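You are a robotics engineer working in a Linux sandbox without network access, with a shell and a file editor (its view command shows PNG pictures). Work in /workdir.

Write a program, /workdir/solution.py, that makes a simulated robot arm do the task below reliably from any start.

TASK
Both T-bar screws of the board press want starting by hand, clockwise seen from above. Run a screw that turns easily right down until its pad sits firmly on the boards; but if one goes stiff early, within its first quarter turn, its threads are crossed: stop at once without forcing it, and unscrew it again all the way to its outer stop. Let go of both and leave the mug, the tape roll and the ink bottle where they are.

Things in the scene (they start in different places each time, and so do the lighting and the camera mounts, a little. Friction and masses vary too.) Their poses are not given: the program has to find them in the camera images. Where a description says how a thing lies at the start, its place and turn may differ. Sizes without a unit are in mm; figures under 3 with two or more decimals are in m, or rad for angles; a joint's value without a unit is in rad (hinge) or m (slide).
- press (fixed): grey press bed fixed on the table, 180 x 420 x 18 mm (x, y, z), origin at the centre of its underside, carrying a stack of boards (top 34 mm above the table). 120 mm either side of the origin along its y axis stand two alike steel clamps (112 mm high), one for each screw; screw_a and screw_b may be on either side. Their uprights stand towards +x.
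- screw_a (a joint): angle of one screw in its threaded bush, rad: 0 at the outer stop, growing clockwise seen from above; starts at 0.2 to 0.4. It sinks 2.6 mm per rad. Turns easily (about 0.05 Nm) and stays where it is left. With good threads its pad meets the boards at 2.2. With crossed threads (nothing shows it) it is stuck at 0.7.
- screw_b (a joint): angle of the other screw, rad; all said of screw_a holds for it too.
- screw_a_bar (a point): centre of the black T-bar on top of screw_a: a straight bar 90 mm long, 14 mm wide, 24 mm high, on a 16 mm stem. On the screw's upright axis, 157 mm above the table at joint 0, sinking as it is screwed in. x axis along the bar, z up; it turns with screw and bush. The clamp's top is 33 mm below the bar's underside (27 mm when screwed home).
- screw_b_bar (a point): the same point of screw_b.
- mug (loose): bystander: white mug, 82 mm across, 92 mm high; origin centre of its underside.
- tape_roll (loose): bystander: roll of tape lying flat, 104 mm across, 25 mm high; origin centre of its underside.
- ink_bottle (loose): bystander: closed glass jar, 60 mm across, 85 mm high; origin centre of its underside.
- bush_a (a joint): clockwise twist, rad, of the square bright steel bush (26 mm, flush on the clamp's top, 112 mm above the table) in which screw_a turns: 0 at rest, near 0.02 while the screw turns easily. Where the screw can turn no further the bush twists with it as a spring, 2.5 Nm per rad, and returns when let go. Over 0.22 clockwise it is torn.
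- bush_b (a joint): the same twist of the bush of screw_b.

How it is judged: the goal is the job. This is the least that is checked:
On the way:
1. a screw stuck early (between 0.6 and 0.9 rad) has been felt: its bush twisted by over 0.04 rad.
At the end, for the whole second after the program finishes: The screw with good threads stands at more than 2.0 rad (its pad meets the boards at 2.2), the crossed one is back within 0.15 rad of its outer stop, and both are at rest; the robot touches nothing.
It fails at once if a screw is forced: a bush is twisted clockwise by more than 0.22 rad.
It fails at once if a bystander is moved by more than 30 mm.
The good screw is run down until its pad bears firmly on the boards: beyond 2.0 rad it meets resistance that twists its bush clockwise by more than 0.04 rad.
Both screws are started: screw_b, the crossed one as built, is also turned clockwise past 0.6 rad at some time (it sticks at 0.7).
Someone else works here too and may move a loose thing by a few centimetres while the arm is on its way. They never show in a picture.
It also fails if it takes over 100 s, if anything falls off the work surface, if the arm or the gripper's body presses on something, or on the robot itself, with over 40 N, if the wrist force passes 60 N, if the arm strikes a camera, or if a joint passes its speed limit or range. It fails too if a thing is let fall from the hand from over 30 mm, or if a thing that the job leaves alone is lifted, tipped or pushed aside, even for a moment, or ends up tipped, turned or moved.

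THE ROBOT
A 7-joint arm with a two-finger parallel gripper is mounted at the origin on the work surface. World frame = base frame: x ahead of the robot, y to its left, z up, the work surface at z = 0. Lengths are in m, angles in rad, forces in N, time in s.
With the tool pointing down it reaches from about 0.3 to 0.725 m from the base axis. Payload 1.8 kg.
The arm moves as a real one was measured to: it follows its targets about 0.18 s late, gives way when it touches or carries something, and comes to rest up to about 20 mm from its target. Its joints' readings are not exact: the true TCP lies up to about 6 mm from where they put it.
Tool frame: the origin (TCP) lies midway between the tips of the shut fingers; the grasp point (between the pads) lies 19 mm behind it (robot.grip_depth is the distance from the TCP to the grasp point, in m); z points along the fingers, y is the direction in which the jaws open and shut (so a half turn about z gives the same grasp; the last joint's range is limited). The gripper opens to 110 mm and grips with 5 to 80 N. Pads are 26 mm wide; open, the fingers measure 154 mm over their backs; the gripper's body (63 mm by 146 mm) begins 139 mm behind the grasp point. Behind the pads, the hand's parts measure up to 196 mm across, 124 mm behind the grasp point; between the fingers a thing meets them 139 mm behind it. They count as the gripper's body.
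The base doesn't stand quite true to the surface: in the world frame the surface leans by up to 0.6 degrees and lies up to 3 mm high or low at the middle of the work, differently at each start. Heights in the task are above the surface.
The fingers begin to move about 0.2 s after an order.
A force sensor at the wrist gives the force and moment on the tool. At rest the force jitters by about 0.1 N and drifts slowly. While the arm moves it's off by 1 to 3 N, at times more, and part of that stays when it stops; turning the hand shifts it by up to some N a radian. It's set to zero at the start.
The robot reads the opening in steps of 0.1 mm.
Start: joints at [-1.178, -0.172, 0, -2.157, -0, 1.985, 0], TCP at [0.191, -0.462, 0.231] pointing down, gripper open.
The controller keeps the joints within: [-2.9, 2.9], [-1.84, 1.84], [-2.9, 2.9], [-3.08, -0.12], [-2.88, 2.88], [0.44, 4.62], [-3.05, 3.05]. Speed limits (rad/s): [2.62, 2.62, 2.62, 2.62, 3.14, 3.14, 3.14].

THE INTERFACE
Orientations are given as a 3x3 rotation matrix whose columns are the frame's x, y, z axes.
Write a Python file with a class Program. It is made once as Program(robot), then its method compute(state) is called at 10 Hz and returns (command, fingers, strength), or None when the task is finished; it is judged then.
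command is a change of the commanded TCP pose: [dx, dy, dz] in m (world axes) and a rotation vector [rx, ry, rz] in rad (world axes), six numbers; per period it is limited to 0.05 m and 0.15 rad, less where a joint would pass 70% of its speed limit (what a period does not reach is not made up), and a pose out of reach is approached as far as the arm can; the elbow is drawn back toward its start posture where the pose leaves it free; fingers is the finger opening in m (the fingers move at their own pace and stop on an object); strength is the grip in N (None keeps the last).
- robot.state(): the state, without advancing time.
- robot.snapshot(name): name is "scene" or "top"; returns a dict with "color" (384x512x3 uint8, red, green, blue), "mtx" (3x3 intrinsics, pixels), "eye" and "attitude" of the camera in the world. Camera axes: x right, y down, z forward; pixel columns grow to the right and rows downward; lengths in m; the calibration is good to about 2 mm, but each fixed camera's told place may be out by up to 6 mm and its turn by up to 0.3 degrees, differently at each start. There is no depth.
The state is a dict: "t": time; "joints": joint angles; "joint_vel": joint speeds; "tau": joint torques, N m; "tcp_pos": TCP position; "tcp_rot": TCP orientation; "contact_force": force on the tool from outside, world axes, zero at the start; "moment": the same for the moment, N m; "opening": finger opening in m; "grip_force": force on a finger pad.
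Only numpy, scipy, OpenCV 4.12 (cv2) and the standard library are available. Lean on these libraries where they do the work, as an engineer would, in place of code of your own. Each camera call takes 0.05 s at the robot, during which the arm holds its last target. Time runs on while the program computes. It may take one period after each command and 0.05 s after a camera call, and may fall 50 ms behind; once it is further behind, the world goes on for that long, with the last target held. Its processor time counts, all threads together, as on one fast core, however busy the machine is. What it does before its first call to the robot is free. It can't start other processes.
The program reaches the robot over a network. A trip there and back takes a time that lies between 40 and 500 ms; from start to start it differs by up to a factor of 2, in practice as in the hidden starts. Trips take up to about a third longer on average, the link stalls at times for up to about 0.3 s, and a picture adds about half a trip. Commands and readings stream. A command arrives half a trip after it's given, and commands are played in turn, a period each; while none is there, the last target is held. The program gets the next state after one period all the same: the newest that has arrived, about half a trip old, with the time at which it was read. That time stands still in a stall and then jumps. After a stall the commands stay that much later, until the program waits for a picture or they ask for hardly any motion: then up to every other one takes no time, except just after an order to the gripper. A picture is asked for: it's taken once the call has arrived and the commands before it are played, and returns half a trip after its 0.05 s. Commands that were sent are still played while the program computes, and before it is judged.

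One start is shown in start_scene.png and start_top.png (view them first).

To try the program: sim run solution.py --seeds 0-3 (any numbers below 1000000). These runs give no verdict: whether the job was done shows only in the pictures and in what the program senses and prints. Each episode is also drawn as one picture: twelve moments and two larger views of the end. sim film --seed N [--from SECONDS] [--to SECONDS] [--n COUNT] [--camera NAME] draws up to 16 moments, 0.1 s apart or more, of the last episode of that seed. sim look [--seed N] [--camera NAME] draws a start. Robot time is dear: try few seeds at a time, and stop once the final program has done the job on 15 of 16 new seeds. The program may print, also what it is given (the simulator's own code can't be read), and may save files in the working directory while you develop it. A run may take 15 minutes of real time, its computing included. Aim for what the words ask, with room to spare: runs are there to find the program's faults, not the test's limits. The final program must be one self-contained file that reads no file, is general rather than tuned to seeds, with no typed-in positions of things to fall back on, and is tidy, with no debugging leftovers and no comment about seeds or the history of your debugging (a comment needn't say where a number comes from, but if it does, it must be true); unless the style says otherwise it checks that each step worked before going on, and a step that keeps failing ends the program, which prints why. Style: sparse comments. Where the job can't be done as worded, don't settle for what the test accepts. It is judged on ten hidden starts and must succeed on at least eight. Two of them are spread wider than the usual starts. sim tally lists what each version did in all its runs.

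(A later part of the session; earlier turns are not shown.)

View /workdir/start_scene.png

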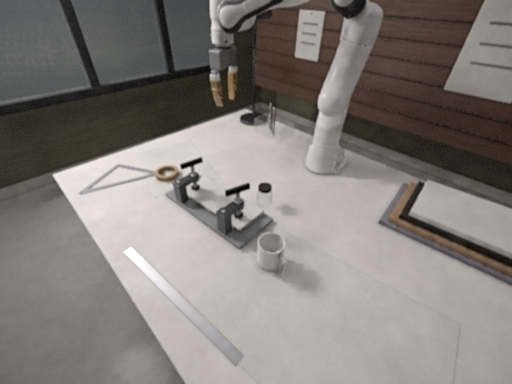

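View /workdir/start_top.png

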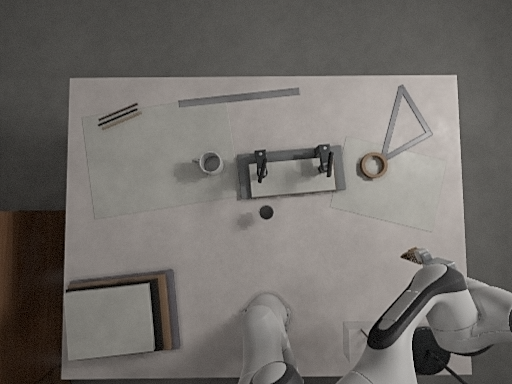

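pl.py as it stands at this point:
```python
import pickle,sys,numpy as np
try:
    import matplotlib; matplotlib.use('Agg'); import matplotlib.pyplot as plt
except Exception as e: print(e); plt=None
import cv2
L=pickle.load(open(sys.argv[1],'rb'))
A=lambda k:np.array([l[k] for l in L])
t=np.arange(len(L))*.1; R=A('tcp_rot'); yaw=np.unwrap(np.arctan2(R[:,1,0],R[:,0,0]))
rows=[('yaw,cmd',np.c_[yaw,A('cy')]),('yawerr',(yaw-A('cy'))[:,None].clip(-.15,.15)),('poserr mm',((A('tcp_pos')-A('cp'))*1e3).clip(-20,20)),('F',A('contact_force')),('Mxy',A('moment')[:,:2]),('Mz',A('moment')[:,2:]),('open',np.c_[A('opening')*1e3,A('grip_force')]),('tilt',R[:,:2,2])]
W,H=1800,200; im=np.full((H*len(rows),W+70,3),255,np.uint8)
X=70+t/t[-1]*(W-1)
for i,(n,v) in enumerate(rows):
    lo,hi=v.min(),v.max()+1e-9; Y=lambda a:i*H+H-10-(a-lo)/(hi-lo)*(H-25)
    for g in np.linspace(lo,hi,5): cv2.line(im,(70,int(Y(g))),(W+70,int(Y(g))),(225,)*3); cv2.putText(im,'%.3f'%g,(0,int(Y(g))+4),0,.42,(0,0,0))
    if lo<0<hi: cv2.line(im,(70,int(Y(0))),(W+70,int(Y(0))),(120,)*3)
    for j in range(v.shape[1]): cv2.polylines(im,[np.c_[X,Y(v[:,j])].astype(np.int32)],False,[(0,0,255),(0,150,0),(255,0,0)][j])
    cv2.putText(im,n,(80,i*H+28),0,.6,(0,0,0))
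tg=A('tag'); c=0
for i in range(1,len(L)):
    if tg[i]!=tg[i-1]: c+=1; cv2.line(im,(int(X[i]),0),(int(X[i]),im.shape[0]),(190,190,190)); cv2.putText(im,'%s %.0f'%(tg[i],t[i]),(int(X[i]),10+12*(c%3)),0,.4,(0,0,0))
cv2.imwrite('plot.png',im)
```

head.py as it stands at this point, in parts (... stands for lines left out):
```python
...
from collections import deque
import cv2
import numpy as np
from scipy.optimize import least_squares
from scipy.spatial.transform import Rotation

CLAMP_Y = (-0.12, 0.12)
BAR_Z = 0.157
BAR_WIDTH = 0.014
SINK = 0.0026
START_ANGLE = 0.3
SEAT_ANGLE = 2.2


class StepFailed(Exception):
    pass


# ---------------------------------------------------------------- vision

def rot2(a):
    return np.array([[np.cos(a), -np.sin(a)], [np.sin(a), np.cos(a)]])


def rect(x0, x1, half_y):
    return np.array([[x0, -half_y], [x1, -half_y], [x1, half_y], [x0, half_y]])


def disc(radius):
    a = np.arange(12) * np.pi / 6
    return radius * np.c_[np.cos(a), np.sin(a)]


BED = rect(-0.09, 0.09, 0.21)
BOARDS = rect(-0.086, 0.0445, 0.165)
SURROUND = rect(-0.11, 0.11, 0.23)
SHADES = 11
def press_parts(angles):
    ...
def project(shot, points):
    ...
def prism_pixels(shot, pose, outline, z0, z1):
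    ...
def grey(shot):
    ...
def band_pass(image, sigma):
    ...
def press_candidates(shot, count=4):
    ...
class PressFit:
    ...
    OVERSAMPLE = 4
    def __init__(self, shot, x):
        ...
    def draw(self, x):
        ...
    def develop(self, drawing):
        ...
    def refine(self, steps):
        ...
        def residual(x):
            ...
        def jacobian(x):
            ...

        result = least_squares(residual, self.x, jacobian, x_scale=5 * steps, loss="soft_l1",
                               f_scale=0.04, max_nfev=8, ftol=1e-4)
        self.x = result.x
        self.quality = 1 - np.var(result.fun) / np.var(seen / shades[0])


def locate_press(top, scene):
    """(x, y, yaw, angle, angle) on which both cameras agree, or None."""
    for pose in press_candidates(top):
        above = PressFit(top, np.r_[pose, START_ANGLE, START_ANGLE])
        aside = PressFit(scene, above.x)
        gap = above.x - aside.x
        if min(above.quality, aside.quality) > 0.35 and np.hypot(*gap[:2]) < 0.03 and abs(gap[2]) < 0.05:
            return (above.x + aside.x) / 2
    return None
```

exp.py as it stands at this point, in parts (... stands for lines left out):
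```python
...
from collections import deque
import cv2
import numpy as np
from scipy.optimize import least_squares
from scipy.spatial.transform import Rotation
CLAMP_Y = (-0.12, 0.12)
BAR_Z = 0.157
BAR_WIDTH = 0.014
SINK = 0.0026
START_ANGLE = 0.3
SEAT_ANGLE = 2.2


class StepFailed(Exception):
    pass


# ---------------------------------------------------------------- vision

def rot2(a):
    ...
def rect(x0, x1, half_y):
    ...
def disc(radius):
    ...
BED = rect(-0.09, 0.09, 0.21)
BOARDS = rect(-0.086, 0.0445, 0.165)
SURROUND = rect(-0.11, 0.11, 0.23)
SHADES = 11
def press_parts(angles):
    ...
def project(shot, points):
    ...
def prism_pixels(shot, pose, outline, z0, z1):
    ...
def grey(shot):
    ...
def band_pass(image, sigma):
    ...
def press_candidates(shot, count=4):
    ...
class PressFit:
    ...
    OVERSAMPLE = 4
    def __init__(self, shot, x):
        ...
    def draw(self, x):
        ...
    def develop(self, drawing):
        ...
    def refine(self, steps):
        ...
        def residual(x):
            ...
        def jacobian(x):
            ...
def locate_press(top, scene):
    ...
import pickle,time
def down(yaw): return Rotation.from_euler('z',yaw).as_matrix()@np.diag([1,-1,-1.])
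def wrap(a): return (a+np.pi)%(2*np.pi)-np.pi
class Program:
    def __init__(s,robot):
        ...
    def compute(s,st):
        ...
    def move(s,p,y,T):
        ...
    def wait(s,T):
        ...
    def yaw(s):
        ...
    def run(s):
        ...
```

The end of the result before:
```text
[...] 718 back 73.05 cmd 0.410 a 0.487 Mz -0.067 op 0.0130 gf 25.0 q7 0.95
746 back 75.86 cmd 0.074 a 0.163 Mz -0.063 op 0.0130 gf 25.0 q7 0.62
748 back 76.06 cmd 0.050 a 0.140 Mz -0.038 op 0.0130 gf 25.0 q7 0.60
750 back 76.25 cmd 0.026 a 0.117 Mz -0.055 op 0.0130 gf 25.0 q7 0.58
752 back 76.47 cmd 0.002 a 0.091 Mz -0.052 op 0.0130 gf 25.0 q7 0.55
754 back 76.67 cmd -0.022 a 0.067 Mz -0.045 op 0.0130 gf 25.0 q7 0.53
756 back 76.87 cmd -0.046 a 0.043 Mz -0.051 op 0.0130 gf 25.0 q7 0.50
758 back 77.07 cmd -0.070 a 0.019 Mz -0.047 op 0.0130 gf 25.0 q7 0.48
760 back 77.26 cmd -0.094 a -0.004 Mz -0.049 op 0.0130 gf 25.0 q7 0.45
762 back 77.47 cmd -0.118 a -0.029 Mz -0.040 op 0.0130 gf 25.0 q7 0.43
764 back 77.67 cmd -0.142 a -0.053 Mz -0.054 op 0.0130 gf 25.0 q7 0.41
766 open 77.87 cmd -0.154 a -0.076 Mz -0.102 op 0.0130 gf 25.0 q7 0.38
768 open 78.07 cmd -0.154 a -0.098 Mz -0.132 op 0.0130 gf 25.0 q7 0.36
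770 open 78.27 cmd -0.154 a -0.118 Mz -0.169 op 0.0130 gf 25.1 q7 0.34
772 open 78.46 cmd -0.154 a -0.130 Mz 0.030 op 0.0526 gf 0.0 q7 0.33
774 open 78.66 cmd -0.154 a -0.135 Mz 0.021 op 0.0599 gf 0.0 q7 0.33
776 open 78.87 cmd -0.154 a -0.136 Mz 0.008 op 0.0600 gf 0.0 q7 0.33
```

```bash
cd /workdir; python3 - <<'E'
s=open('head.py').read()
s=s.replace('''START_ANGLE = 0.3
SEAT_ANGLE = 2.2
''','''START_ANGLE = 0.3
QUARTER_TURN = np.pi / 2
SEATED_FROM = 2.0
TURN_RANGE = (-0.3, 2.6)

PERIOD = 0.1
LINK_WAIT = 1.1
HOVER_Z = 0.22
OPENING = 0.07
GRIP = 25.0
TURN_SPEED = 0.25
TWIST_STIFFNESS = 2.0  # Nm per rad of hand turn: bush and finger pads in series
WRIST_SLACK = 0.03
STIFF_TORQUE = 0.17
PROBE_TORQUE = 0.26
SEAT_TORQUE = 0.36
SEAT_CEILING = 0.41
ATTEMPTS = 3
''')
s=s.replace('''def locate_press(top, scene):''','''def locate_press(top, scene, angles):''').replace("np.r_[pose, START_ANGLE, START_ANGLE]","np.r_[pose, angles]")
open('head2.py','w').write(s)
E
cat > tail.py <<'E'
# ---------------------------------------------------------------- motion

def pointing_down(yaw):
    return Rotation.from_euler("z", yaw) * Rotation.from_euler("x", np.pi)


def wrap(angle):
    return (angle + np.pi) % (2 * np.pi) - np.pi


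class Program:
    """The steps are generators that update the target pose and yield once per period."""

    def __init__(self, robot):
        self.robot = robot
        self.job = None
        self.fingers = OPENING
        self.angles = [START_ANGLE, START_ANGLE]
        self.recent = deque(maxlen=3)

    def compute(self, state):
        self.state = state
        if not self.recent or state["t"] > self.recent[-1]["t"]:
            self.recent.append(state)
        if self.job is None:
            self.pos = state["tcp_pos"].copy()
            self.yaw = np.arctan2(state["tcp_rot"][1, 0], state["tcp_rot"][0, 0])
            self.home = self.pos.copy(), self.yaw
            self.sent = self.pos.copy(), Rotation.from_matrix(state["tcp_rot"])
            self.job = self.run()
        try:
            next(self.job)
        except StopIteration:
            return None
        rot = pointing_down(self.yaw)
        command = np.r_[self.pos - self.sent[0], (rot * self.sent[1].inv()).as_rotvec()]
        self.sent = self.pos.copy(), rot
        return command, self.fingers, GRIP

    def hand_yaw(self):
        yaws = [np.arctan2(s["tcp_rot"][1, 0], s["tcp_rot"][0, 0]) for s in self.recent]
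        return self.yaw + wrap(yaws[-1] - self.yaw)

    def force(self):
        return np.median([s["contact_force"] for s in self.recent], axis=0)

    def torque(self):
        """Moment about the tool axis, positive when a clockwise turn is resisted."""
        return -np.median([s["moment"] @ s["tcp_rot"][:, 2] for s in self.recent])

    def wait(self, seconds):
        for _ in range(round(seconds / PERIOD)):
            yield

    def wait_for(self, condition, seconds):
        for _ in range(round(seconds / PERIOD)):
            if condition():
                return True
            yield
        return False

    def settle(self):
        def still():
            first, last = self.recent[0], self.recent[-1]
            return np.linalg.norm(last["tcp_pos"] - first["tcp_pos"]) < 0.005 * (last["t"] - first["t"])

        yield from self.wait(LINK_WAIT)
        yield from self.wait_for(still, 1.5)

    def move(self, pos, yaw, speed=0.2, force_limit=np.inf):
        pos0, yaw0, force0 = self.pos, self.yaw, self.force()
        seconds = max(np.linalg.norm(pos - pos0) / speed, abs(yaw - yaw0) / 0.8, 0.3)
        for phase in np.linspace(0, np.pi, round(seconds / PERIOD) + 1)[1:]:
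            if np.linalg.norm(self.force() - force0) > force_limit:
                raise StepFailed("the hand met something on its way")
            share = (1 - np.cos(phase)) / 2
            self.pos, self.yaw = pos0 + share * (pos - pos0), yaw0 + share * (yaw - yaw0)
            yield

    def reach(self, goal, tolerance):
        """Brings the measured TCP, rather than its target, to the goal."""
        for _ in range(4):
            yield from self.move(self.pos + goal - self.state["tcp_pos"], self.yaw, 0.06, force_limit=12)
            yield from self.settle()
            error = np.linalg.norm(goal - self.state["tcp_pos"])
            if error < tolerance:
                return
        if error > 3 * tolerance:
            raise StepFailed(f"the hand stays {1000 * error:.0f} mm from the bar")

    def let_go(self):
        self.fingers = OPENING
        if not (yield from self.wait_for(lambda: self.state["opening"] > OPENING - 0.01, 4)):
            raise StepFailed("the fingers do not open")
        yield from self.move(np.r_[self.pos[:2], max(HOVER_Z, self.pos[2])], self.yaw, 0.08)

    def go_home(self):
        yield from self.move(*self.home)
        yield from self.settle()

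    # ------------------------------------------------------------ the job

    def look(self):
        for _ in range(ATTEMPTS):
            found = locate_press(self.robot.snapshot("top"), self.robot.snapshot("scene"), self.angles)
            if found is not None:
                self.press, self.angles = found[:3], list(found[3:])
                return
        raise StepFailed("the press cannot be found in the pictures")

    def grasp(self, k):
        axis = self.press[:2] + rot2(self.press[2]) @ [0, CLAMP_Y[k]]
        # Of the two equal grasps, take the one that keeps the last joint nearest mid-range.
        middle_yaw = self.press[2] - np.mean(TURN_RANGE)
        self.stop_yaw = self.press[2] + np.pi * round((np.arctan2(axis[1], axis[0]) - middle_yaw) / np.pi)
        yield from self.move(np.r_[axis, HOVER_Z], self.stop_yaw - self.angles[k])
        yield from self.settle()
        if np.linalg.norm(self.state["tcp_pos"][:2] - axis) > 0.025:
            raise StepFailed("the hand did not arrive above the bar")
        height = BAR_Z - SINK * self.angles[k] - self.robot.grip_depth + 0.003
        yield from self.reach(np.r_[axis, height], 0.002)

        zeros = []
        for self.fingers in np.linspace(OPENING, BAR_WIDTH + 0.03, 4):
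            zeros.append(self.torque())
            yield
        self.torque_zero, self.force_zero = np.mean(zeros), self.force()
        for self.fingers in np.linspace(self.fingers, 0, 8):
            yield
        yield from self.wait_for(lambda: all(s["grip_force"] > GRIP / 2 for s in self.recent), 3)
        yield from self.wait_for(self.holding_bar, 1)
        if not self.holding_bar():
            raise StepFailed(f"the fingers closed to {1000 * self.state['opening']:.0f} mm, not on the bar")

    def holding_bar(self):
        return abs(self.state["opening"] - BAR_WIDTH) < 0.005

    def hand_angle(self):
        return self.stop_yaw - self.hand_yaw()

    def load(self):
        return self.torque() - self.torque_zero

    def screw_angle(self):
        return self.hand_angle() - self.load() / TWIST_STIFFNESS

    def twist(self, step):
        self.yaw -= step
        self.pos = self.pos - [0, 0, SINK * step]

    def turn(self, sense, enough, ceiling, until=np.inf):
        """Turns (sense +1 is clockwise) until the torque is enough: True, or the angle is passed: False.

        The target never leads the hand by more than would load a jammed screw to the ceiling,
        so a slow or stalled link costs time but cannot force a screw.
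        """
        for _ in range(round(30 / PERIOD)):
            load, angle = sense * self.load(), self.hand_angle()
            if load > enough:
                return True
            if self.screw_angle() > until:
                return False
            if not self.holding_bar():
                raise StepFailed("the bar slipped from the fingers")
            if np.linalg.norm(self.force() - self.force_zero) > 30:
                raise StepFailed("the hand is pulling too hard on the screw")
            if not TURN_RANGE[0] < angle < TURN_RANGE[1]:
                raise StepFailed(f"no resistance felt up to {angle:.2f} rad")
            lead = sense * (self.stop_yaw - self.yaw - angle)
            room = (ceiling - max(load, 0)) / TWIST_STIFFNESS + WRIST_SLACK - lead
            self.twist(sense * np.clip(room, 0, TURN_SPEED * PERIOD))
            yield
        raise StepFailed(f"the turn stalled at {self.hand_angle():.2f} rad")

    def relax(self):
        """Untwists the bush so that it does not snap back when the bar is let go."""
        excess = self.stop_yaw - self.yaw - self.screw_angle()
        for _ in range(6):
            self.twist(-excess / 6)
            yield
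        yield from self.wait(0.3)

    def work_screw(self, k):
        if (yield from self.turn(+1, STIFF_TORQUE, PROBE_TORQUE, until=QUARTER_TURN)):
            stuck_at = self.screw_angle()
            self.twist(self.stop_yaw - self.yaw - self.hand_angle() > 0 and -0.05)
            yield from self.turn(-1, STIFF_TORQUE, PROBE_TORQUE)
            self.angles[k] = self.screw_angle()
            if self.angles[k] > 0.12:
                raise StepFailed(f"the screw will not go back beyond {self.angles[k]:.2f} rad")
            outcome = f"crossed (stiff at {stuck_at:.2f} rad), unscrewed to its stop"
        else:
            yield from self.turn(+1, SEAT_TORQUE, SEAT_CEILING)
            yield from self.wait(LINK_WAIT)
            self.angles[k] = self.screw_angle()
            if self.angles[k] < SEATED_FROM:
                raise StepFailed(f"the screw is tight at {self.angles[k]:.2f} rad, short of the boards")
            outcome = f"run down and seated with {self.load():.2f} Nm"
        yield from self.relax()
        print(f"screw {k + 1}: {outcome}, left at {self.angles[k]:.2f} rad")

    def take_hold(self, k):
        for attempt in range(1, ATTEMPTS + 1):
            try:
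                return (yield from self.grasp(k))
            except StepFailed as why:
                if attempt == ATTEMPTS:
                    raise
                print(f"screw {k + 1}: {why}; looking again")
            yield from self.let_go()
            yield from self.go_home()
            self.look()

    def run(self):
        try:
            self.look()
            for k in range(len(CLAMP_Y)):
                yield from self.take_hold(k)
                try:
                    yield from self.work_screw(k)
                finally:
                    pass
                yield from self.let_go()
            yield from self.go_home()
            felt = np.array(self.angles)
            self.look()
            print("seen", self.angles, felt)
        except StepFailed as why:
            print(f"Stopped: {why}")
E
cat > dbg.py <<'E'

import pickle,time,os
_P=Program
class Program(_P):
    log=None
    def compute(s,st):
        if s.log is None: s.log=[]
        r=_P.compute(s,st)
        g=s.job; names=[]
        while g is not None and hasattr(g,'gi_code'): names.append(g.gi_code.co_name); g=g.gi_yieldfrom
        s.log.append(dict(st,tag=names[min(2,len(names)-1)],cp=s.pos.copy(),cy=s.yaw,sy=getattr(s,'stop_yaw',0),tz=getattr(s,'torque_zero',0),tq=s.torque()))
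        if r is None:
            os.makedirs('logs',exist_ok=True); n='logs/%d.pkl'%round(s.p0[0]*1e5); pickle.dump(s.log,open(n,'wb'))
            L=s.log; J=np.array([l['joints'] for l in L]); T=[l for l in L if l['tag'] in('turn','wait','relax')]
            ld=np.array([l['tq']-l['tz'] for l in T] or [0]); an=np.array([wrap(l['sy']-np.arctan2(l['tcp_rot'][1,0],l['tcp_rot'][0,0])) for l in T] or [0])
            fr=ld[(an>1)&(an<1.8)]
            print(n,'press',s.p0.round(3),'q7 %.2f %.2f q4max %.2f'%(J[:,6].min(),J[:,6].max(),J[:,3].max()),'peak early %.2f late %.2f back %.2f'%(ld[an<1.3].max(),ld.max(),ld.min()),'free',(fr.min().round(3),fr.max().round(3)) if len(fr) else None)
        return r
    def look(s):
        r=_P.look(s)
        if not hasattr(s,'p0'): s.p0=np.r_[s.press,s.angles]
        return r
E
cat > probe.py <<'E'
    def relax(s):
        if s.hand_angle()>1.5:
            for i in range(45): s.twist(-.015); yield
            yield from s.wait(1)
            yield from s.turn(1,.42,.46)
            yield from s.wait(1.2)
        yield from _P.relax(s)
E
cat head2.py tail.py dbg.py probe.py > exp.py; sim run exp.py --seeds 1; ls logs
cat > curve.py <<'E'
import pickle,sys,numpy as np,cv2
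im=np.full((900,1700,3),255,np.uint8)
X=lambda a:((a+.3)*560+50); Y=lambda m:550-m*1000
for a in np.arange(-.2,2.7,.1): cv2.line(im,(int(X(a)),0),(int(X(a)),900),(225,)*3); cv2.putText(im,'%.1f'%a,(int(X(a))-10,890),0,.4,(0,0,0))
for m in np.arange(-.3,.56,.05): cv2.line(im,(0,int(Y(m))),(1700,int(Y(m))),(225,)*3); cv2.putText(im,'%.2f'%m,(0,int(Y(m))),0,.4,(0,0,0))
rng=np.random.default_rng(0)
for f in sys.argv[1:]:
    L=pickle.load(open(f,'rb')); col=rng.integers(0,220,3).tolist(); P=[]
    for l in L+[None]:
        if l and l['opening']<.02:
            a=(l['sy']-np.arctan2(l['tcp_rot'][1,0],l['tcp_rot'][0,0])+1)%(2*np.pi)-1
            P.append((X(a),Y(-l['moment']@l['tcp_rot'][:,2]-l['tz'])))
        elif P: cv2.polylines(im,[np.array(P,np.int32)],False,col,1,cv2.LINE_AA); P=[]
cv2.imwrite('curve.png',im)
E
python3 curve.py logs/*; python3 pl.py logs/*
```

View /workdir/curve.png

View /workdir/plot.png

```text
seed 1: ran (61.22 s, 1.83 s of it while the program computed)
  peaks (forces smoothed over 0.04 s; joint_speed as a share of its limit): {'wrist_N': 8.63, 'joint_speed': 0.32}
  printed:
    screw 1: run down and seated with 0.42 Nm, left at 2.20 rad
    screw 2: crossed (stiff at 0.72 rad), unscrewed to its stop, left at -0.04 rad
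    seen [np.float64(2.166165865852679), np.float64(-0.02311964747361562)] [ 2.19702465 -0.04479883]
    logs/66143.pkl press [ 0.661  0.117 -0.073  0.389  0.252] q7 -0.00 2.50 q4max -1.27 peak early 0.27 late 0.48 back -0.25 free (np.float64(-0.116), np.float64(0.03))
seed 1 drawn, picture: /workdir/pics/film_10_1.png
1 run
66143.pkl
No module named 'matplotlib'
```

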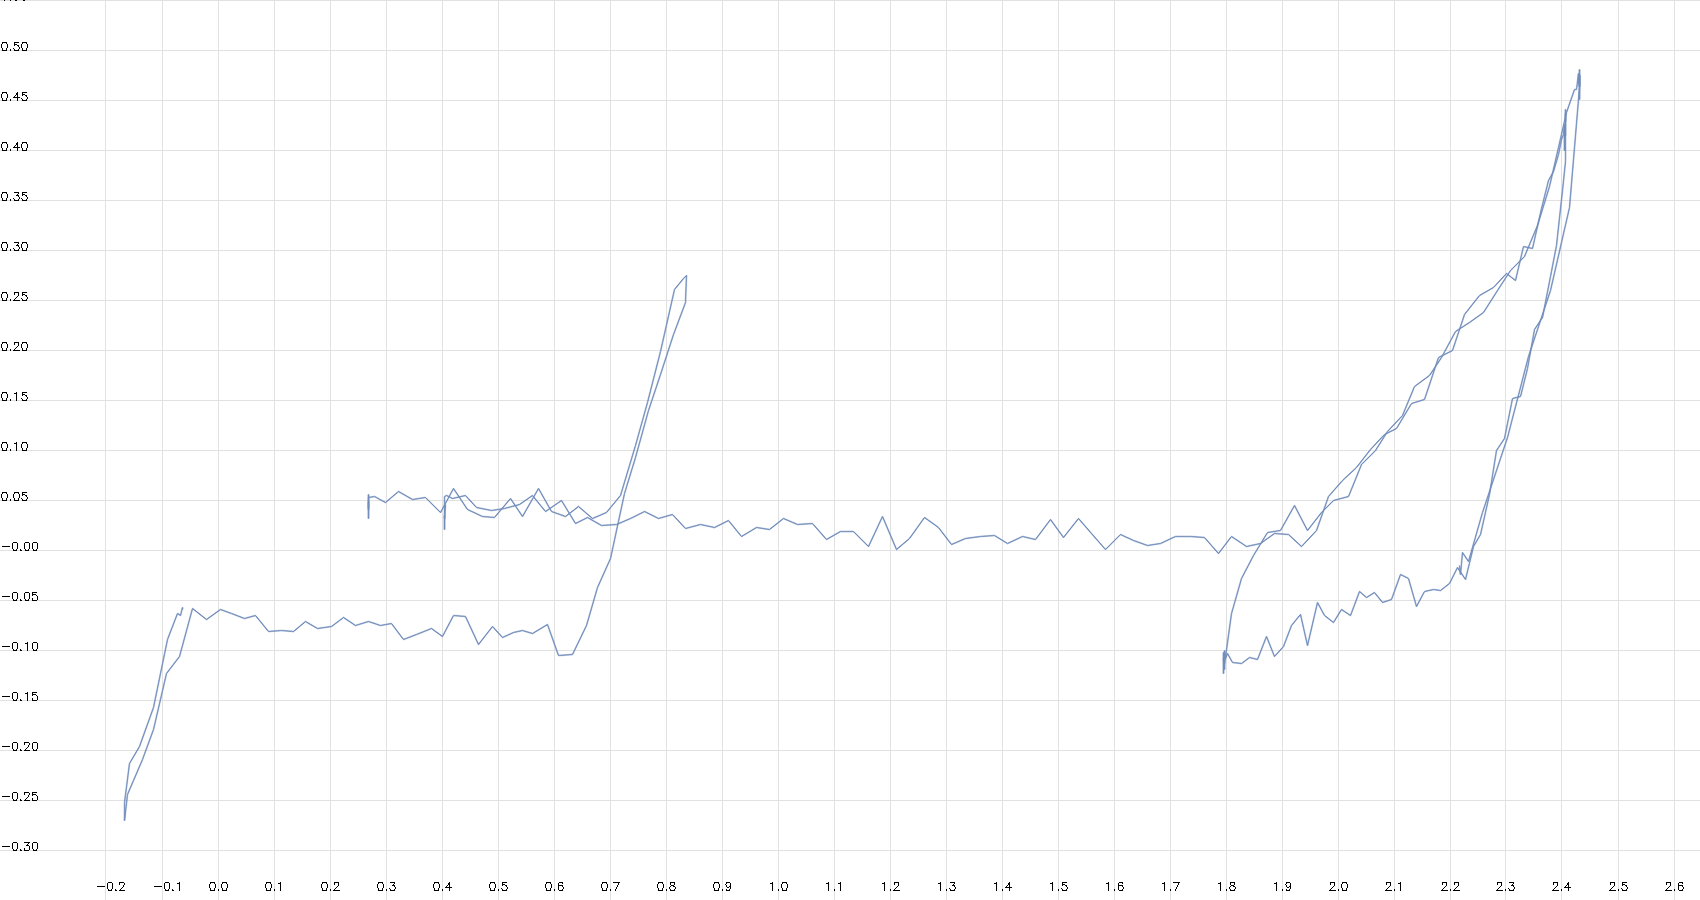

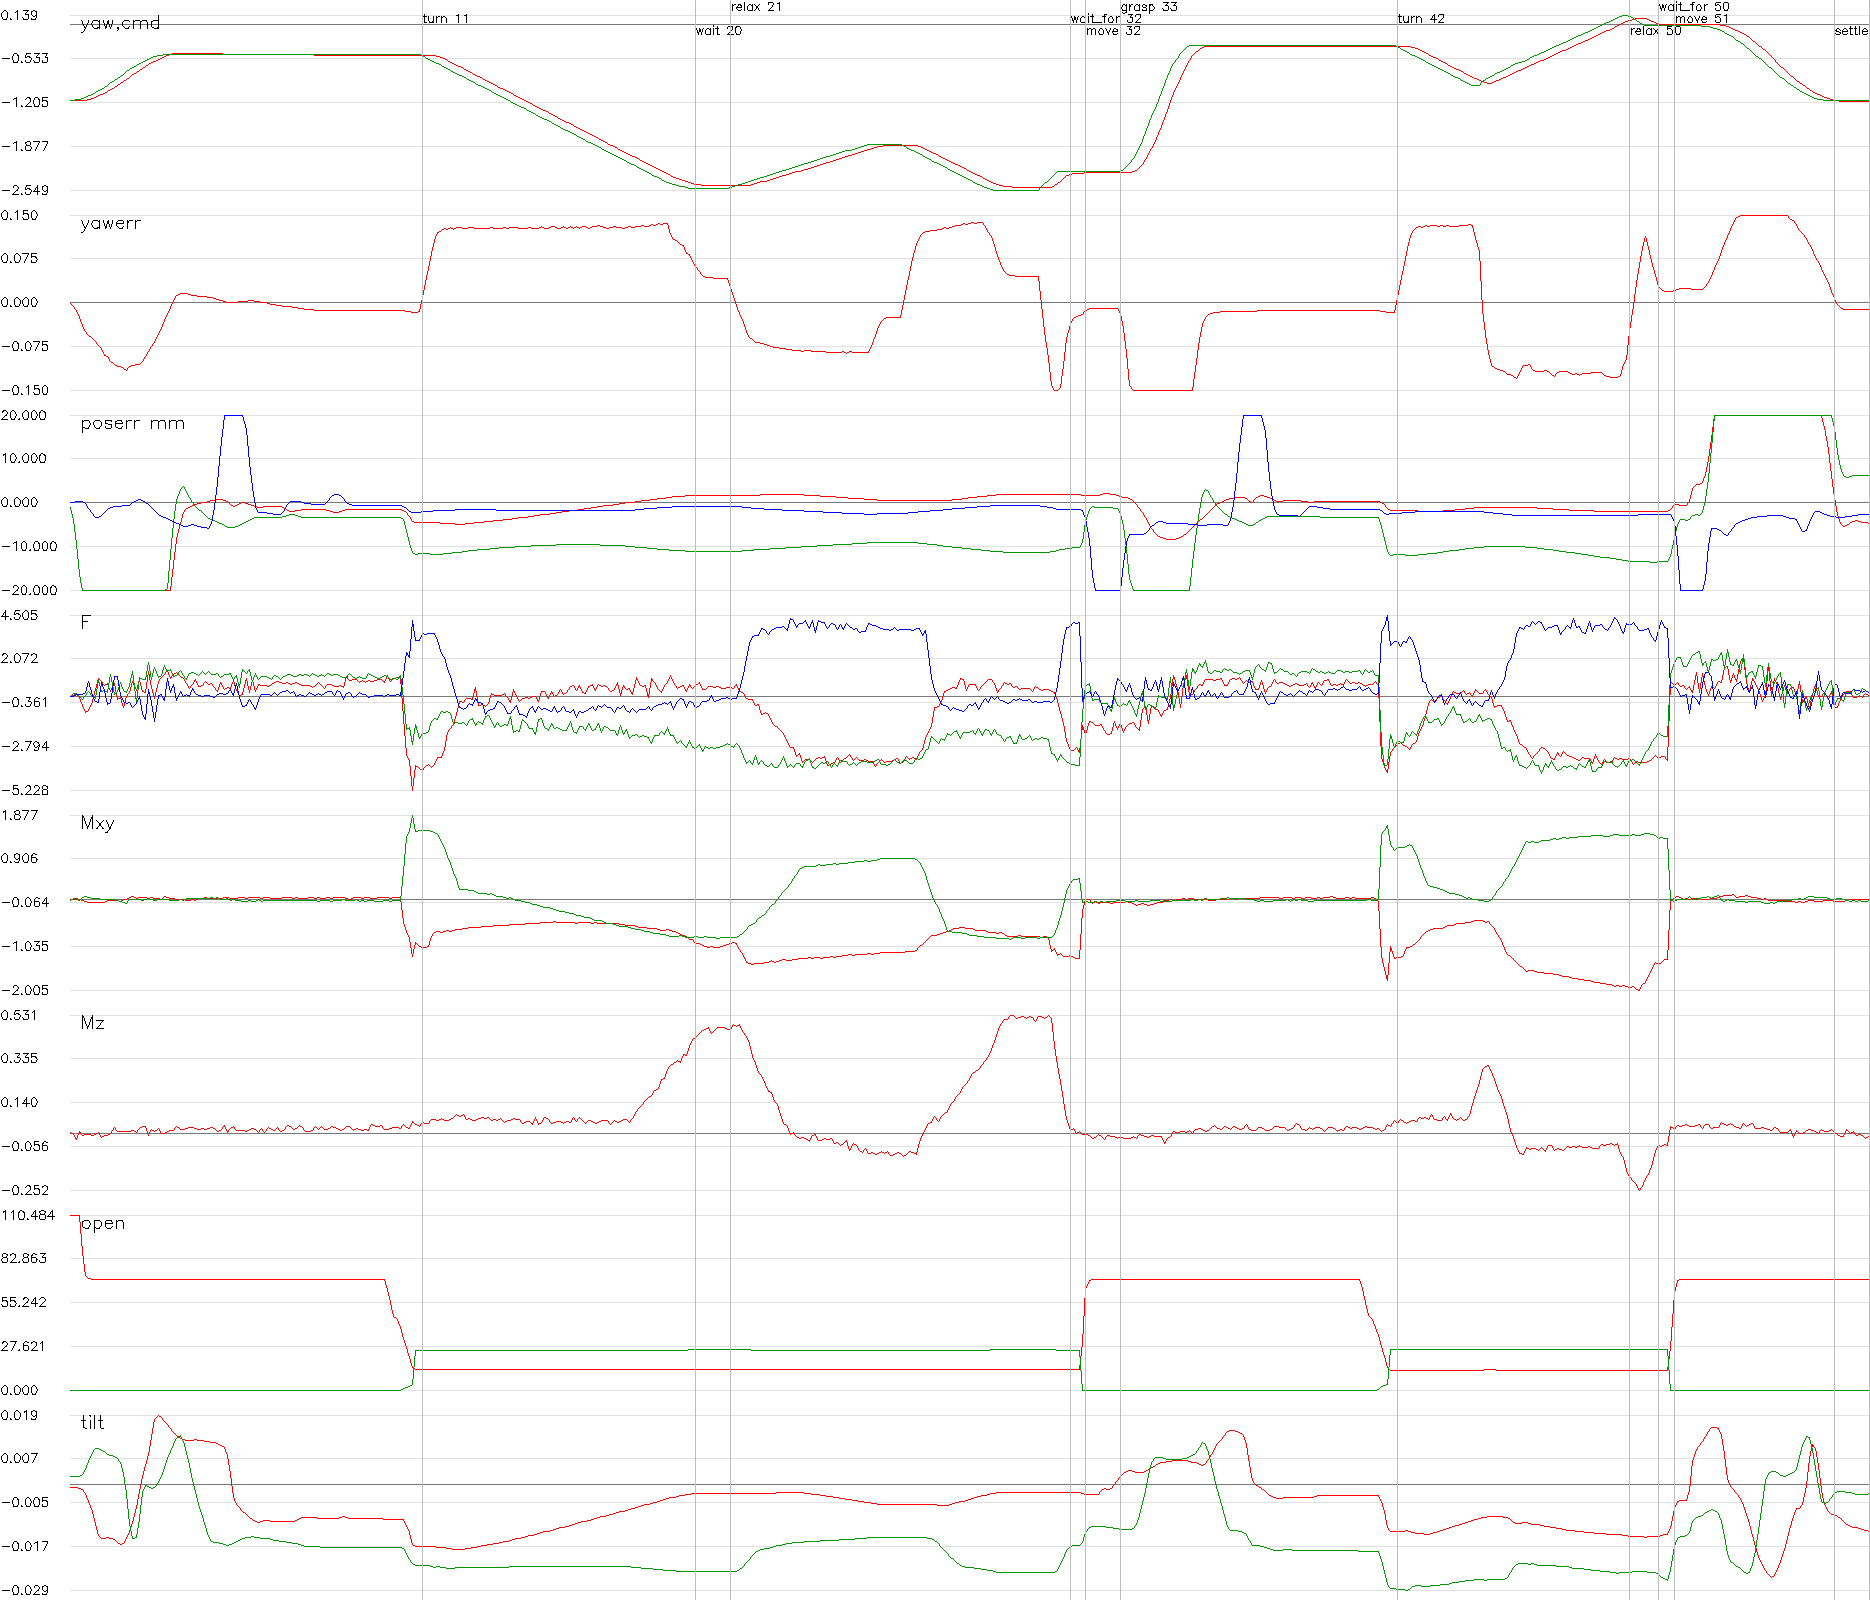

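```bash
cd /workdir; python3 - <<'E'
h=open('head2.py').read(); t=open('tail.py').read()
a=h.index('QUARTER_TURN ='); b=h.index('class StepFailed')
h=h[:a]+'''QUARTER_TURN = np.pi / 2
RUNS_FREE_TO = 1.8
SEATED_FROM = 2.05
AT_STOP_BELOW = 0.1
TURN_RANGE = (-0.3, 2.6)

PERIOD = 0.1
LINK_WAIT = 1.1
HOVER_Z = 0.22
OPENING = 0.07
GRIP = 25.0
ATTEMPTS = 3
LAST_RETRY_TIME = 65.0

TURN_SPEED = 0.25
CREEP_SPEED = 0.01
TWIST_STIFFNESS = 2.0  # Nm per rad of hand turn: bush and finger pads in series
WRIST_SLACK = 0.035
ZERO_DRIFT = 0.08  # Nm per rad of hand turn
FREE_TORQUE = 0.05
# Nm: the torque that ends a turn, and the ceiling it is driven towards. A bush tears at 0.55.
STIFF = (0.18, 0.25)
OUTER_STOP = (0.21, 0.28)
SEAT = (0.37, 0.40)


'''+h[b:]
t=t.replace('''        yaws = [np.arctan2(s["tcp_rot"][1, 0], s["tcp_rot"][0, 0]) for s in self.recent]
        return self.yaw + wrap(yaws[-1] - self.yaw)''','''        return self.yaw + np.median([wrap(yaw_of(s) - self.yaw) for s in self.recent])''')
t=t.replace('np.arctan2(state["tcp_rot"][1, 0], state["tcp_rot"][0, 0])','yaw_of(state)')
t=t.replace('''def wrap(angle)''','''def yaw_of(state):
    return np.arctan2(state["tcp_rot"][1, 0], state["tcp_rot"][0, 0])


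def wrap(angle)''')
t=t.replace('''        self.recent = deque''','''        self.finished = {}
        self.recent = deque''')
a=t.index('        zeros = []')
t=t[:a]+'''        self.torque_zero, self.force_zero = self.torque(), self.force()
        before = self.state["tcp_pos"]
        for opening in np.linspace(OPENING, 0, 12):
            self.fingers = opening
            yield
        if not (yield from self.wait_for(self.holding_bar, 3)):
            raise StepFailed(f"the fingers closed to {1000 * self.state['opening']:.0f} mm, not on the bar")
        # Closing has drawn the hand onto the bar: move the target after it.
        yield from self.move(self.pos + (self.state["tcp_pos"] - before) * [1, 1, 0], self.yaw)

    def holding_bar(self):
        return any(abs(s["opening"] - BAR_WIDTH) < 0.004 and s["grip_force"] > GRIP / 2 for s in self.recent)

    def hand_angle(self):
        return self.stop_yaw - self.hand_yaw()

    def target_angle(self):
        return self.stop_yaw - self.yaw

    def load(self):
        return self.torque() - self.torque_zero

    def screw_angle(self):
        return self.hand_angle() - self.load() / TWIST_STIFFNESS

    def twist(self, step):
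        self.yaw -= step
        self.pos = self.pos - [0, 0, SINK * step]

    def turn(self, sense, enough, ceiling, until=np.inf):
        """Turns (+1 is clockwise) until the torque is enough (True) or the angle is passed (False).

        Apart from a slow creep, the target leads the hand by no more than would load a jammed
        screw to the ceiling, so a slow or stalled link costs time instead of forcing the screw.
        """
        for _ in range(round(30 / PERIOD)):
            load, angle = sense * self.load(), self.hand_angle()
            if not self.holding_bar():
                raise StepFailed("the bar slipped from the fingers")
            if np.linalg.norm(self.force() - self.force_zero) > 30:
                raise StepFailed("the hand is pulling too hard on the screw")
            if load > enough:
                return True
            if self.screw_angle() > until:
                return False
            if not TURN_RANGE[0] < angle < TURN_RANGE[1]:
                raise StepFailed(f"no resistance felt as far as {angle:.2f} rad")
            lead = sense * (self.target_angle() - angle)
            room = (ceiling - max(load, 0)) / TWIST_STIFFNESS + WRIST_SLACK - lead
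            step = np.clip(room, CREEP_SPEED * PERIOD, TURN_SPEED * PERIOD)
            self.twist(sense * step)
            if sense > 0 and angle < RUNS_FREE_TO:
                # The sensor's zero shifts as the hand turns; the easy run serves as a reference.
                self.torque_zero += np.clip(load - FREE_TORQUE, -ZERO_DRIFT * step, ZERO_DRIFT * step)
            yield
        raise StepFailed(f"the turn stalled at {self.hand_angle():.2f} rad")

    def ease_off(self):
        """Takes most of the twist out of the bush, but not so much that the screw is turned."""
        excess = 0.7 * (self.target_angle() - self.screw_angle())
        for _ in range(6):
            self.twist(-excess / 6)
            yield
        yield from self.wait(0.3)

    def work_screw(self, k):
        if (yield from self.turn(+1, *STIFF, until=QUARTER_TURN)):
            outcome = f"crossed (stiff at {self.screw_angle():.2f} rad), unscrewed to its stop"
            yield from self.turn(-1, *OUTER_STOP)
            angle = self.screw_angle()
            if angle > AT_STOP_BELOW:
                raise StepFailed(f"the screw will not go back beyond {angle:.2f} rad")
        else:
            yield from self.turn(+1, *SEAT)
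            yield from self.wait(LINK_WAIT)
            outcome = f"run down and seated with {self.load():.2f} Nm"
            angle = self.screw_angle()
            if angle < SEATED_FROM:
                raise StepFailed(f"the screw is tight at {angle:.2f} rad, short of the boards")
        yield from self.ease_off()
        self.angles[k] = self.finished[k] = angle
        print(f"Screw {k + 1}: {outcome}, left at {angle:.2f} rad.")

    def work_round(self):
        for k in range(len(CLAMP_Y)):
            if k in self.finished:
                continue
            try:
                yield from self.grasp(k)
                yield from self.work_screw(k)
            except StepFailed as why:
                print(f"Screw {k + 1}: {why}.")
                if self.holding_bar():
                    self.angles[k] = self.screw_angle()
            yield from self.let_go()
        yield from self.go_home()

    def confirm(self):
        self.look()
        for k, felt in list(self.finished.items()):
            print(f"Screw {k + 1}: seen at {self.angles[k]:.2f} rad.")
            if abs(self.angles[k] - felt) > 0.2:
                del self.finished[k]
        return len(self.finished) == len(CLAMP_Y)

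    def run(self):
        try:
            self.look()
            for _ in range(ATTEMPTS):
                yield from self.work_round()
                if self.confirm():
                    print("Both screws are done.")
                    return
                if self.state["t"] > LAST_RETRY_TIME:
                    raise StepFailed("a screw is unfinished and there is no time for another try")
            raise StepFailed(f"a screw is unfinished after {ATTEMPTS} tries")
        except StepFailed as why:
            print(f"Stopped: {why}.")
'''
open('solution.py','w').write(h+t)
d=open('dbg.py').read().replace("min(2,len","min(3,len").replace("'relax'","'ease_off'").replace("if l['tag'] in('turn','wait','ease_off')","if l['opening']<.02")
d=d.replace("print(n,","print(n,'lag %.2f'%np.median([abs(wrap(yaw_of(l)-l['cy']))/max(abs(l['cy']-m['cy']),1e-4)*.1 for l,m in zip(L[1:],L) if l['tag']=='turn'] or [0]),")
open('dbg.py','w').write(d)
E
rm logs/*; cat solution.py dbg.py > exp.py; sim run exp.py --seeds 2-5; python3 curve.py logs/*
```

View /workdir/curve.png

```text
seed 2: ran (55.63 s, 1.75 s of it while the program computed)
  peaks (forces smoothed over 0.04 s; joint_speed as a share of its limit): {'wrist_N': 8.71, 'joint_speed': 0.29}
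  printed:
    Screw 1: run down and seated with 0.39 Nm, left at 2.17 rad.
    Screw 2: crossed (stiff at 0.68 rad), unscrewed to its stop, left at -0.03 rad.
    Screw 1: seen at 2.16 rad.
    Screw 2: seen at -0.04 rad.
    Both screws are done.
    logs/43416.pkl lag 0.53 press [ 0.434 -0.117 -0.124  0.365  0.258] q7 -0.06 1.96 q4max -2.16 peak early 0.24 late 0.40 back -0.27 free (np.float64(0.047), np.float64(0.06))
seed 3: ran (50.2 s, 1.82 s of it while the program computed)
  peaks (forces smoothed over 0.04 s; joint_speed as a share of its limit): {'wrist_N': 6.85, 'joint_speed': 0.3}
  printed:
    Screw 1: run down and seated with 0.40 Nm, left at 2.16 rad.
    Screw 2: crossed (stiff at 0.69 rad), unscrewed to its stop, left at -0.03 rad.
    Screw 1: seen at 2.16 rad.
    Screw 2: seen at 0.00 rad.
    Both screws are done.
    logs/56148.pkl lag 0.54 press [ 0.561 -0.117 -0.317  0.325  0.347] q7 -0.00 2.25 q4max -1.84 peak early 0.24 late 0.40 back -0.29 free (np.float64(0.043), np.float64(0.066))
seed 4: ran (54.62 s, 1.82 s of it while the program computed)
  peaks (forces smoothed over 0.04 s; joint_speed as a share of its limit): {'wrist_N': 7.61, 'joint_speed': 0.31}
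  printed:
    Screw 1: run down and seated with 0.39 Nm, left at 2.17 rad.
    Screw 2: crossed (stiff at 0.68 rad), unscrewed to its stop, left at -0.02 rad.
    Screw 1: seen at 2.19 rad.
    Screw 2: seen at -0.02 rad.
    Both screws are done.
    logs/52572.pkl lag 0.59 press [ 0.526  0.012 -0.122  0.331  0.37 ] q7 -0.00 2.27 q4max -1.99 peak early 0.25 late 0.40 back -0.26 free (np.float64(0.043), np.float64(0.06))
seed 5: ran (53.52 s, 1.88 s of it while the program computed)
  peaks (forces smoothed over 0.04 s; joint_speed as a share of its limit): {'wrist_N': 6.55, 'joint_speed': 0.34}
  printed:
    Screw 1: crossed (stiff at 0.69 rad), unscrewed to its stop, left at -0.03 rad.
    Screw 2: run down and seated with 0.39 Nm, left at 2.17 rad.
    Screw 1: seen at -0.03 rad.
    Screw 2: seen at 2.22 rad.
    Both screws are done.
    logs/58011.pkl lag 0.54 press [ 0.58   0.056 -0.394  0.391  0.366] q7 -2.09 1.10 q4max -1.61 peak early 0.24 late 0.41 back -0.27 free (np.float64(0.04), np.float64(0.068))
seed 2 drawn, picture: /workdir/pics/film_14_2.png
seed 3 drawn, picture: /workdir/pics/film_14_3.png
seed 4 drawn, picture: /workdir/pics/film_14_4.png
seed 5 drawn, picture: /workdir/pics/film_14_5.png
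4 run
```

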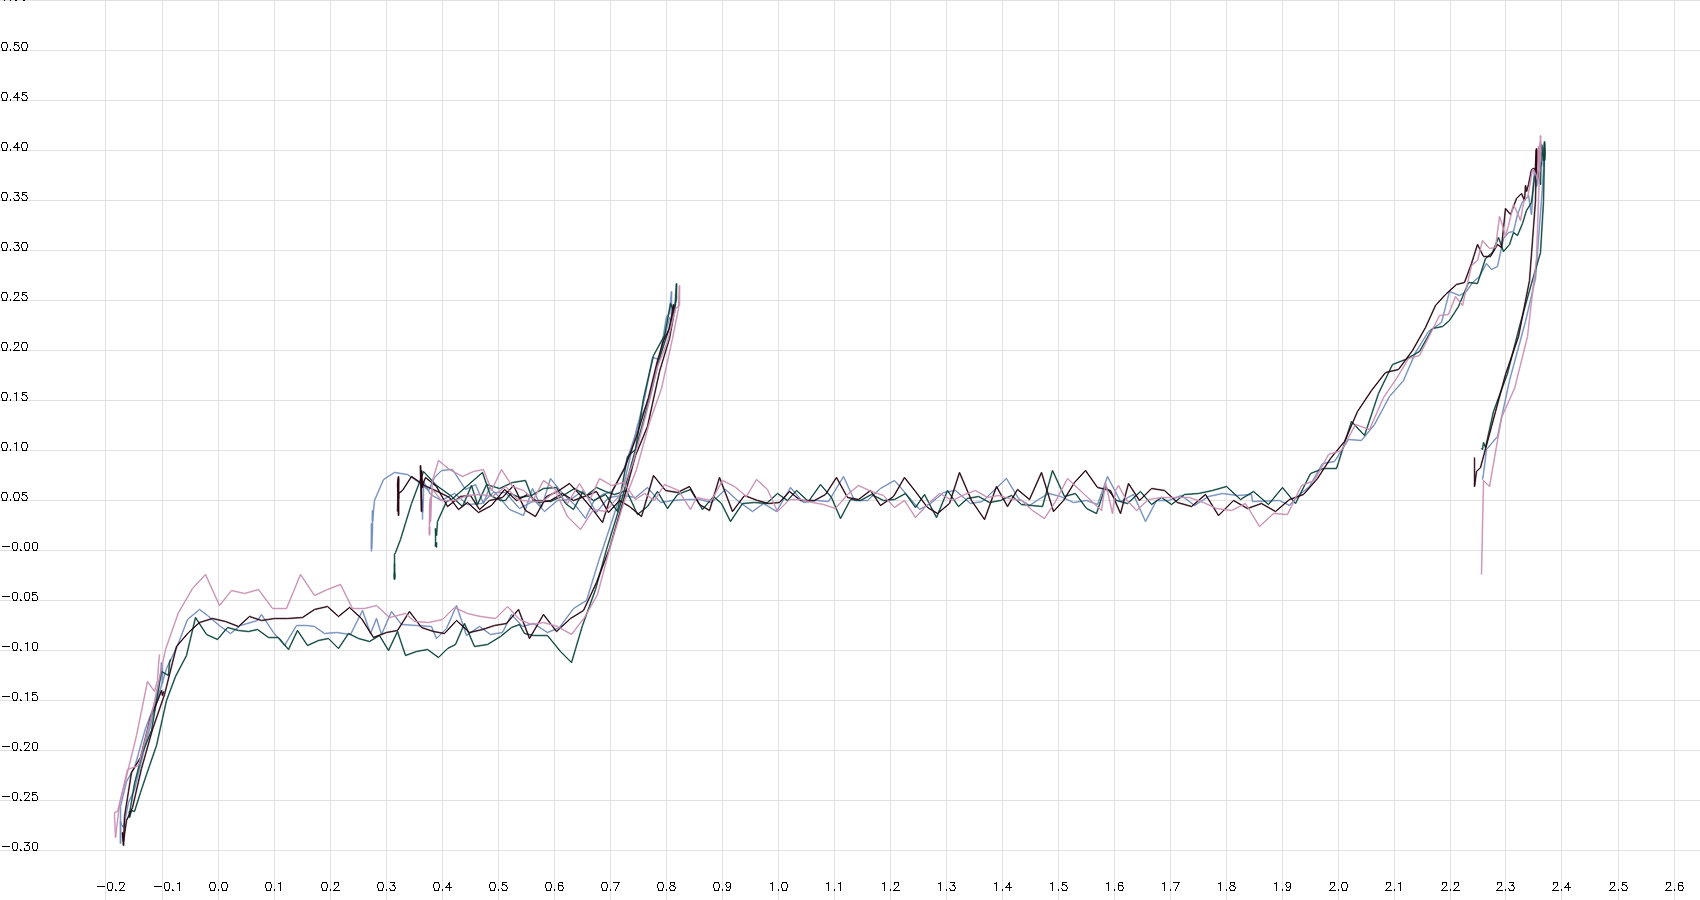

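```bash
cd /workdir; rm logs/*; cat > s1.py <<'E'

_Q=Program
class Program(_Q):
    q=None
    def compute(s,st):
        s.q=(s.q or [])+[st]
        return _Q.compute(s,s.q[max(0,len(s.q)-6)])
    def look(s):
        _Q.look(s); s.press=s.press+[.011,.006,.02]
E
cat > s2.py <<'E'

_Q=Program
class Program(_Q):
    n=0
    def grasp(s,k):
        s.n+=1; p=s.press.copy()
        if s.n==1: s.press=p+[0,.045,0]
        try: yield from _Q.grasp(s,k)
        finally: s.press=p
E
cat solution.py dbg.py s1.py > stress1.py; cat solution.py dbg.py s2.py > stress2.py; sim run stress1.py --seeds 6; sim run stress2.py --seeds 7; python3 curve.py logs/*
```

View /workdir/curve.png

```text
seed 6: ran (69.1 s, 1.68 s of it while the program computed)
  peaks (forces smoothed over 0.04 s; joint_speed as a share of its limit): {'wrist_N': 9.51, 'joint_speed': 0.37}
  printed:
    Screw 1: crossed (stiff at 0.66 rad), unscrewed to its stop, left at 0.02 rad.
    Screw 2: run down and seated with 0.40 Nm, left at 2.19 rad.
    Screw 1: seen at -0.03 rad.
    Screw 2: seen at 2.19 rad.
    Both screws are done.
    logs/54140.pkl lag 1.39 press [ 0.541 -0.026 -0.178  0.336  0.392] q7 -0.25 2.71 q4max -1.92 peak early 0.27 late 0.40 back -0.31 free (np.float64(0.039), np.float64(0.065))
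seed 6 drawn, picture: /workdir/pics/film_15_6.png
1 run
seed 7: ran (78.53 s, 2.83 s of it while the program computed)
  peaks (forces smoothed over 0.04 s; joint_speed as a share of its limit): {'wrist_N': 58.19, 'joint_speed': 0.45}
  printed:
    Screw 1: the hand stays 31 mm from the bar.
    Screw 2: crossed (stiff at 0.68 rad), unscrewed to its stop, left at -0.01 rad.
    Screw 2: seen at -0.01 rad.
    Screw 1: run down and seated with 0.40 Nm, left at 2.17 rad.
    Screw 2: seen at -0.01 rad.
    Screw 1: seen at 2.21 rad.
    Both screws are done.
    logs/56159.pkl lag 0.62 press [ 0.562  0.092 -0.368  0.28   0.285] q7 -2.60 2.68 q4max -1.65 peak early 0.25 late 0.40 back -0.26 free (np.float64(0.042), np.float64(0.061))
seed 7 drawn, picture: /workdir/pics/film_16_7.png
1 run
```

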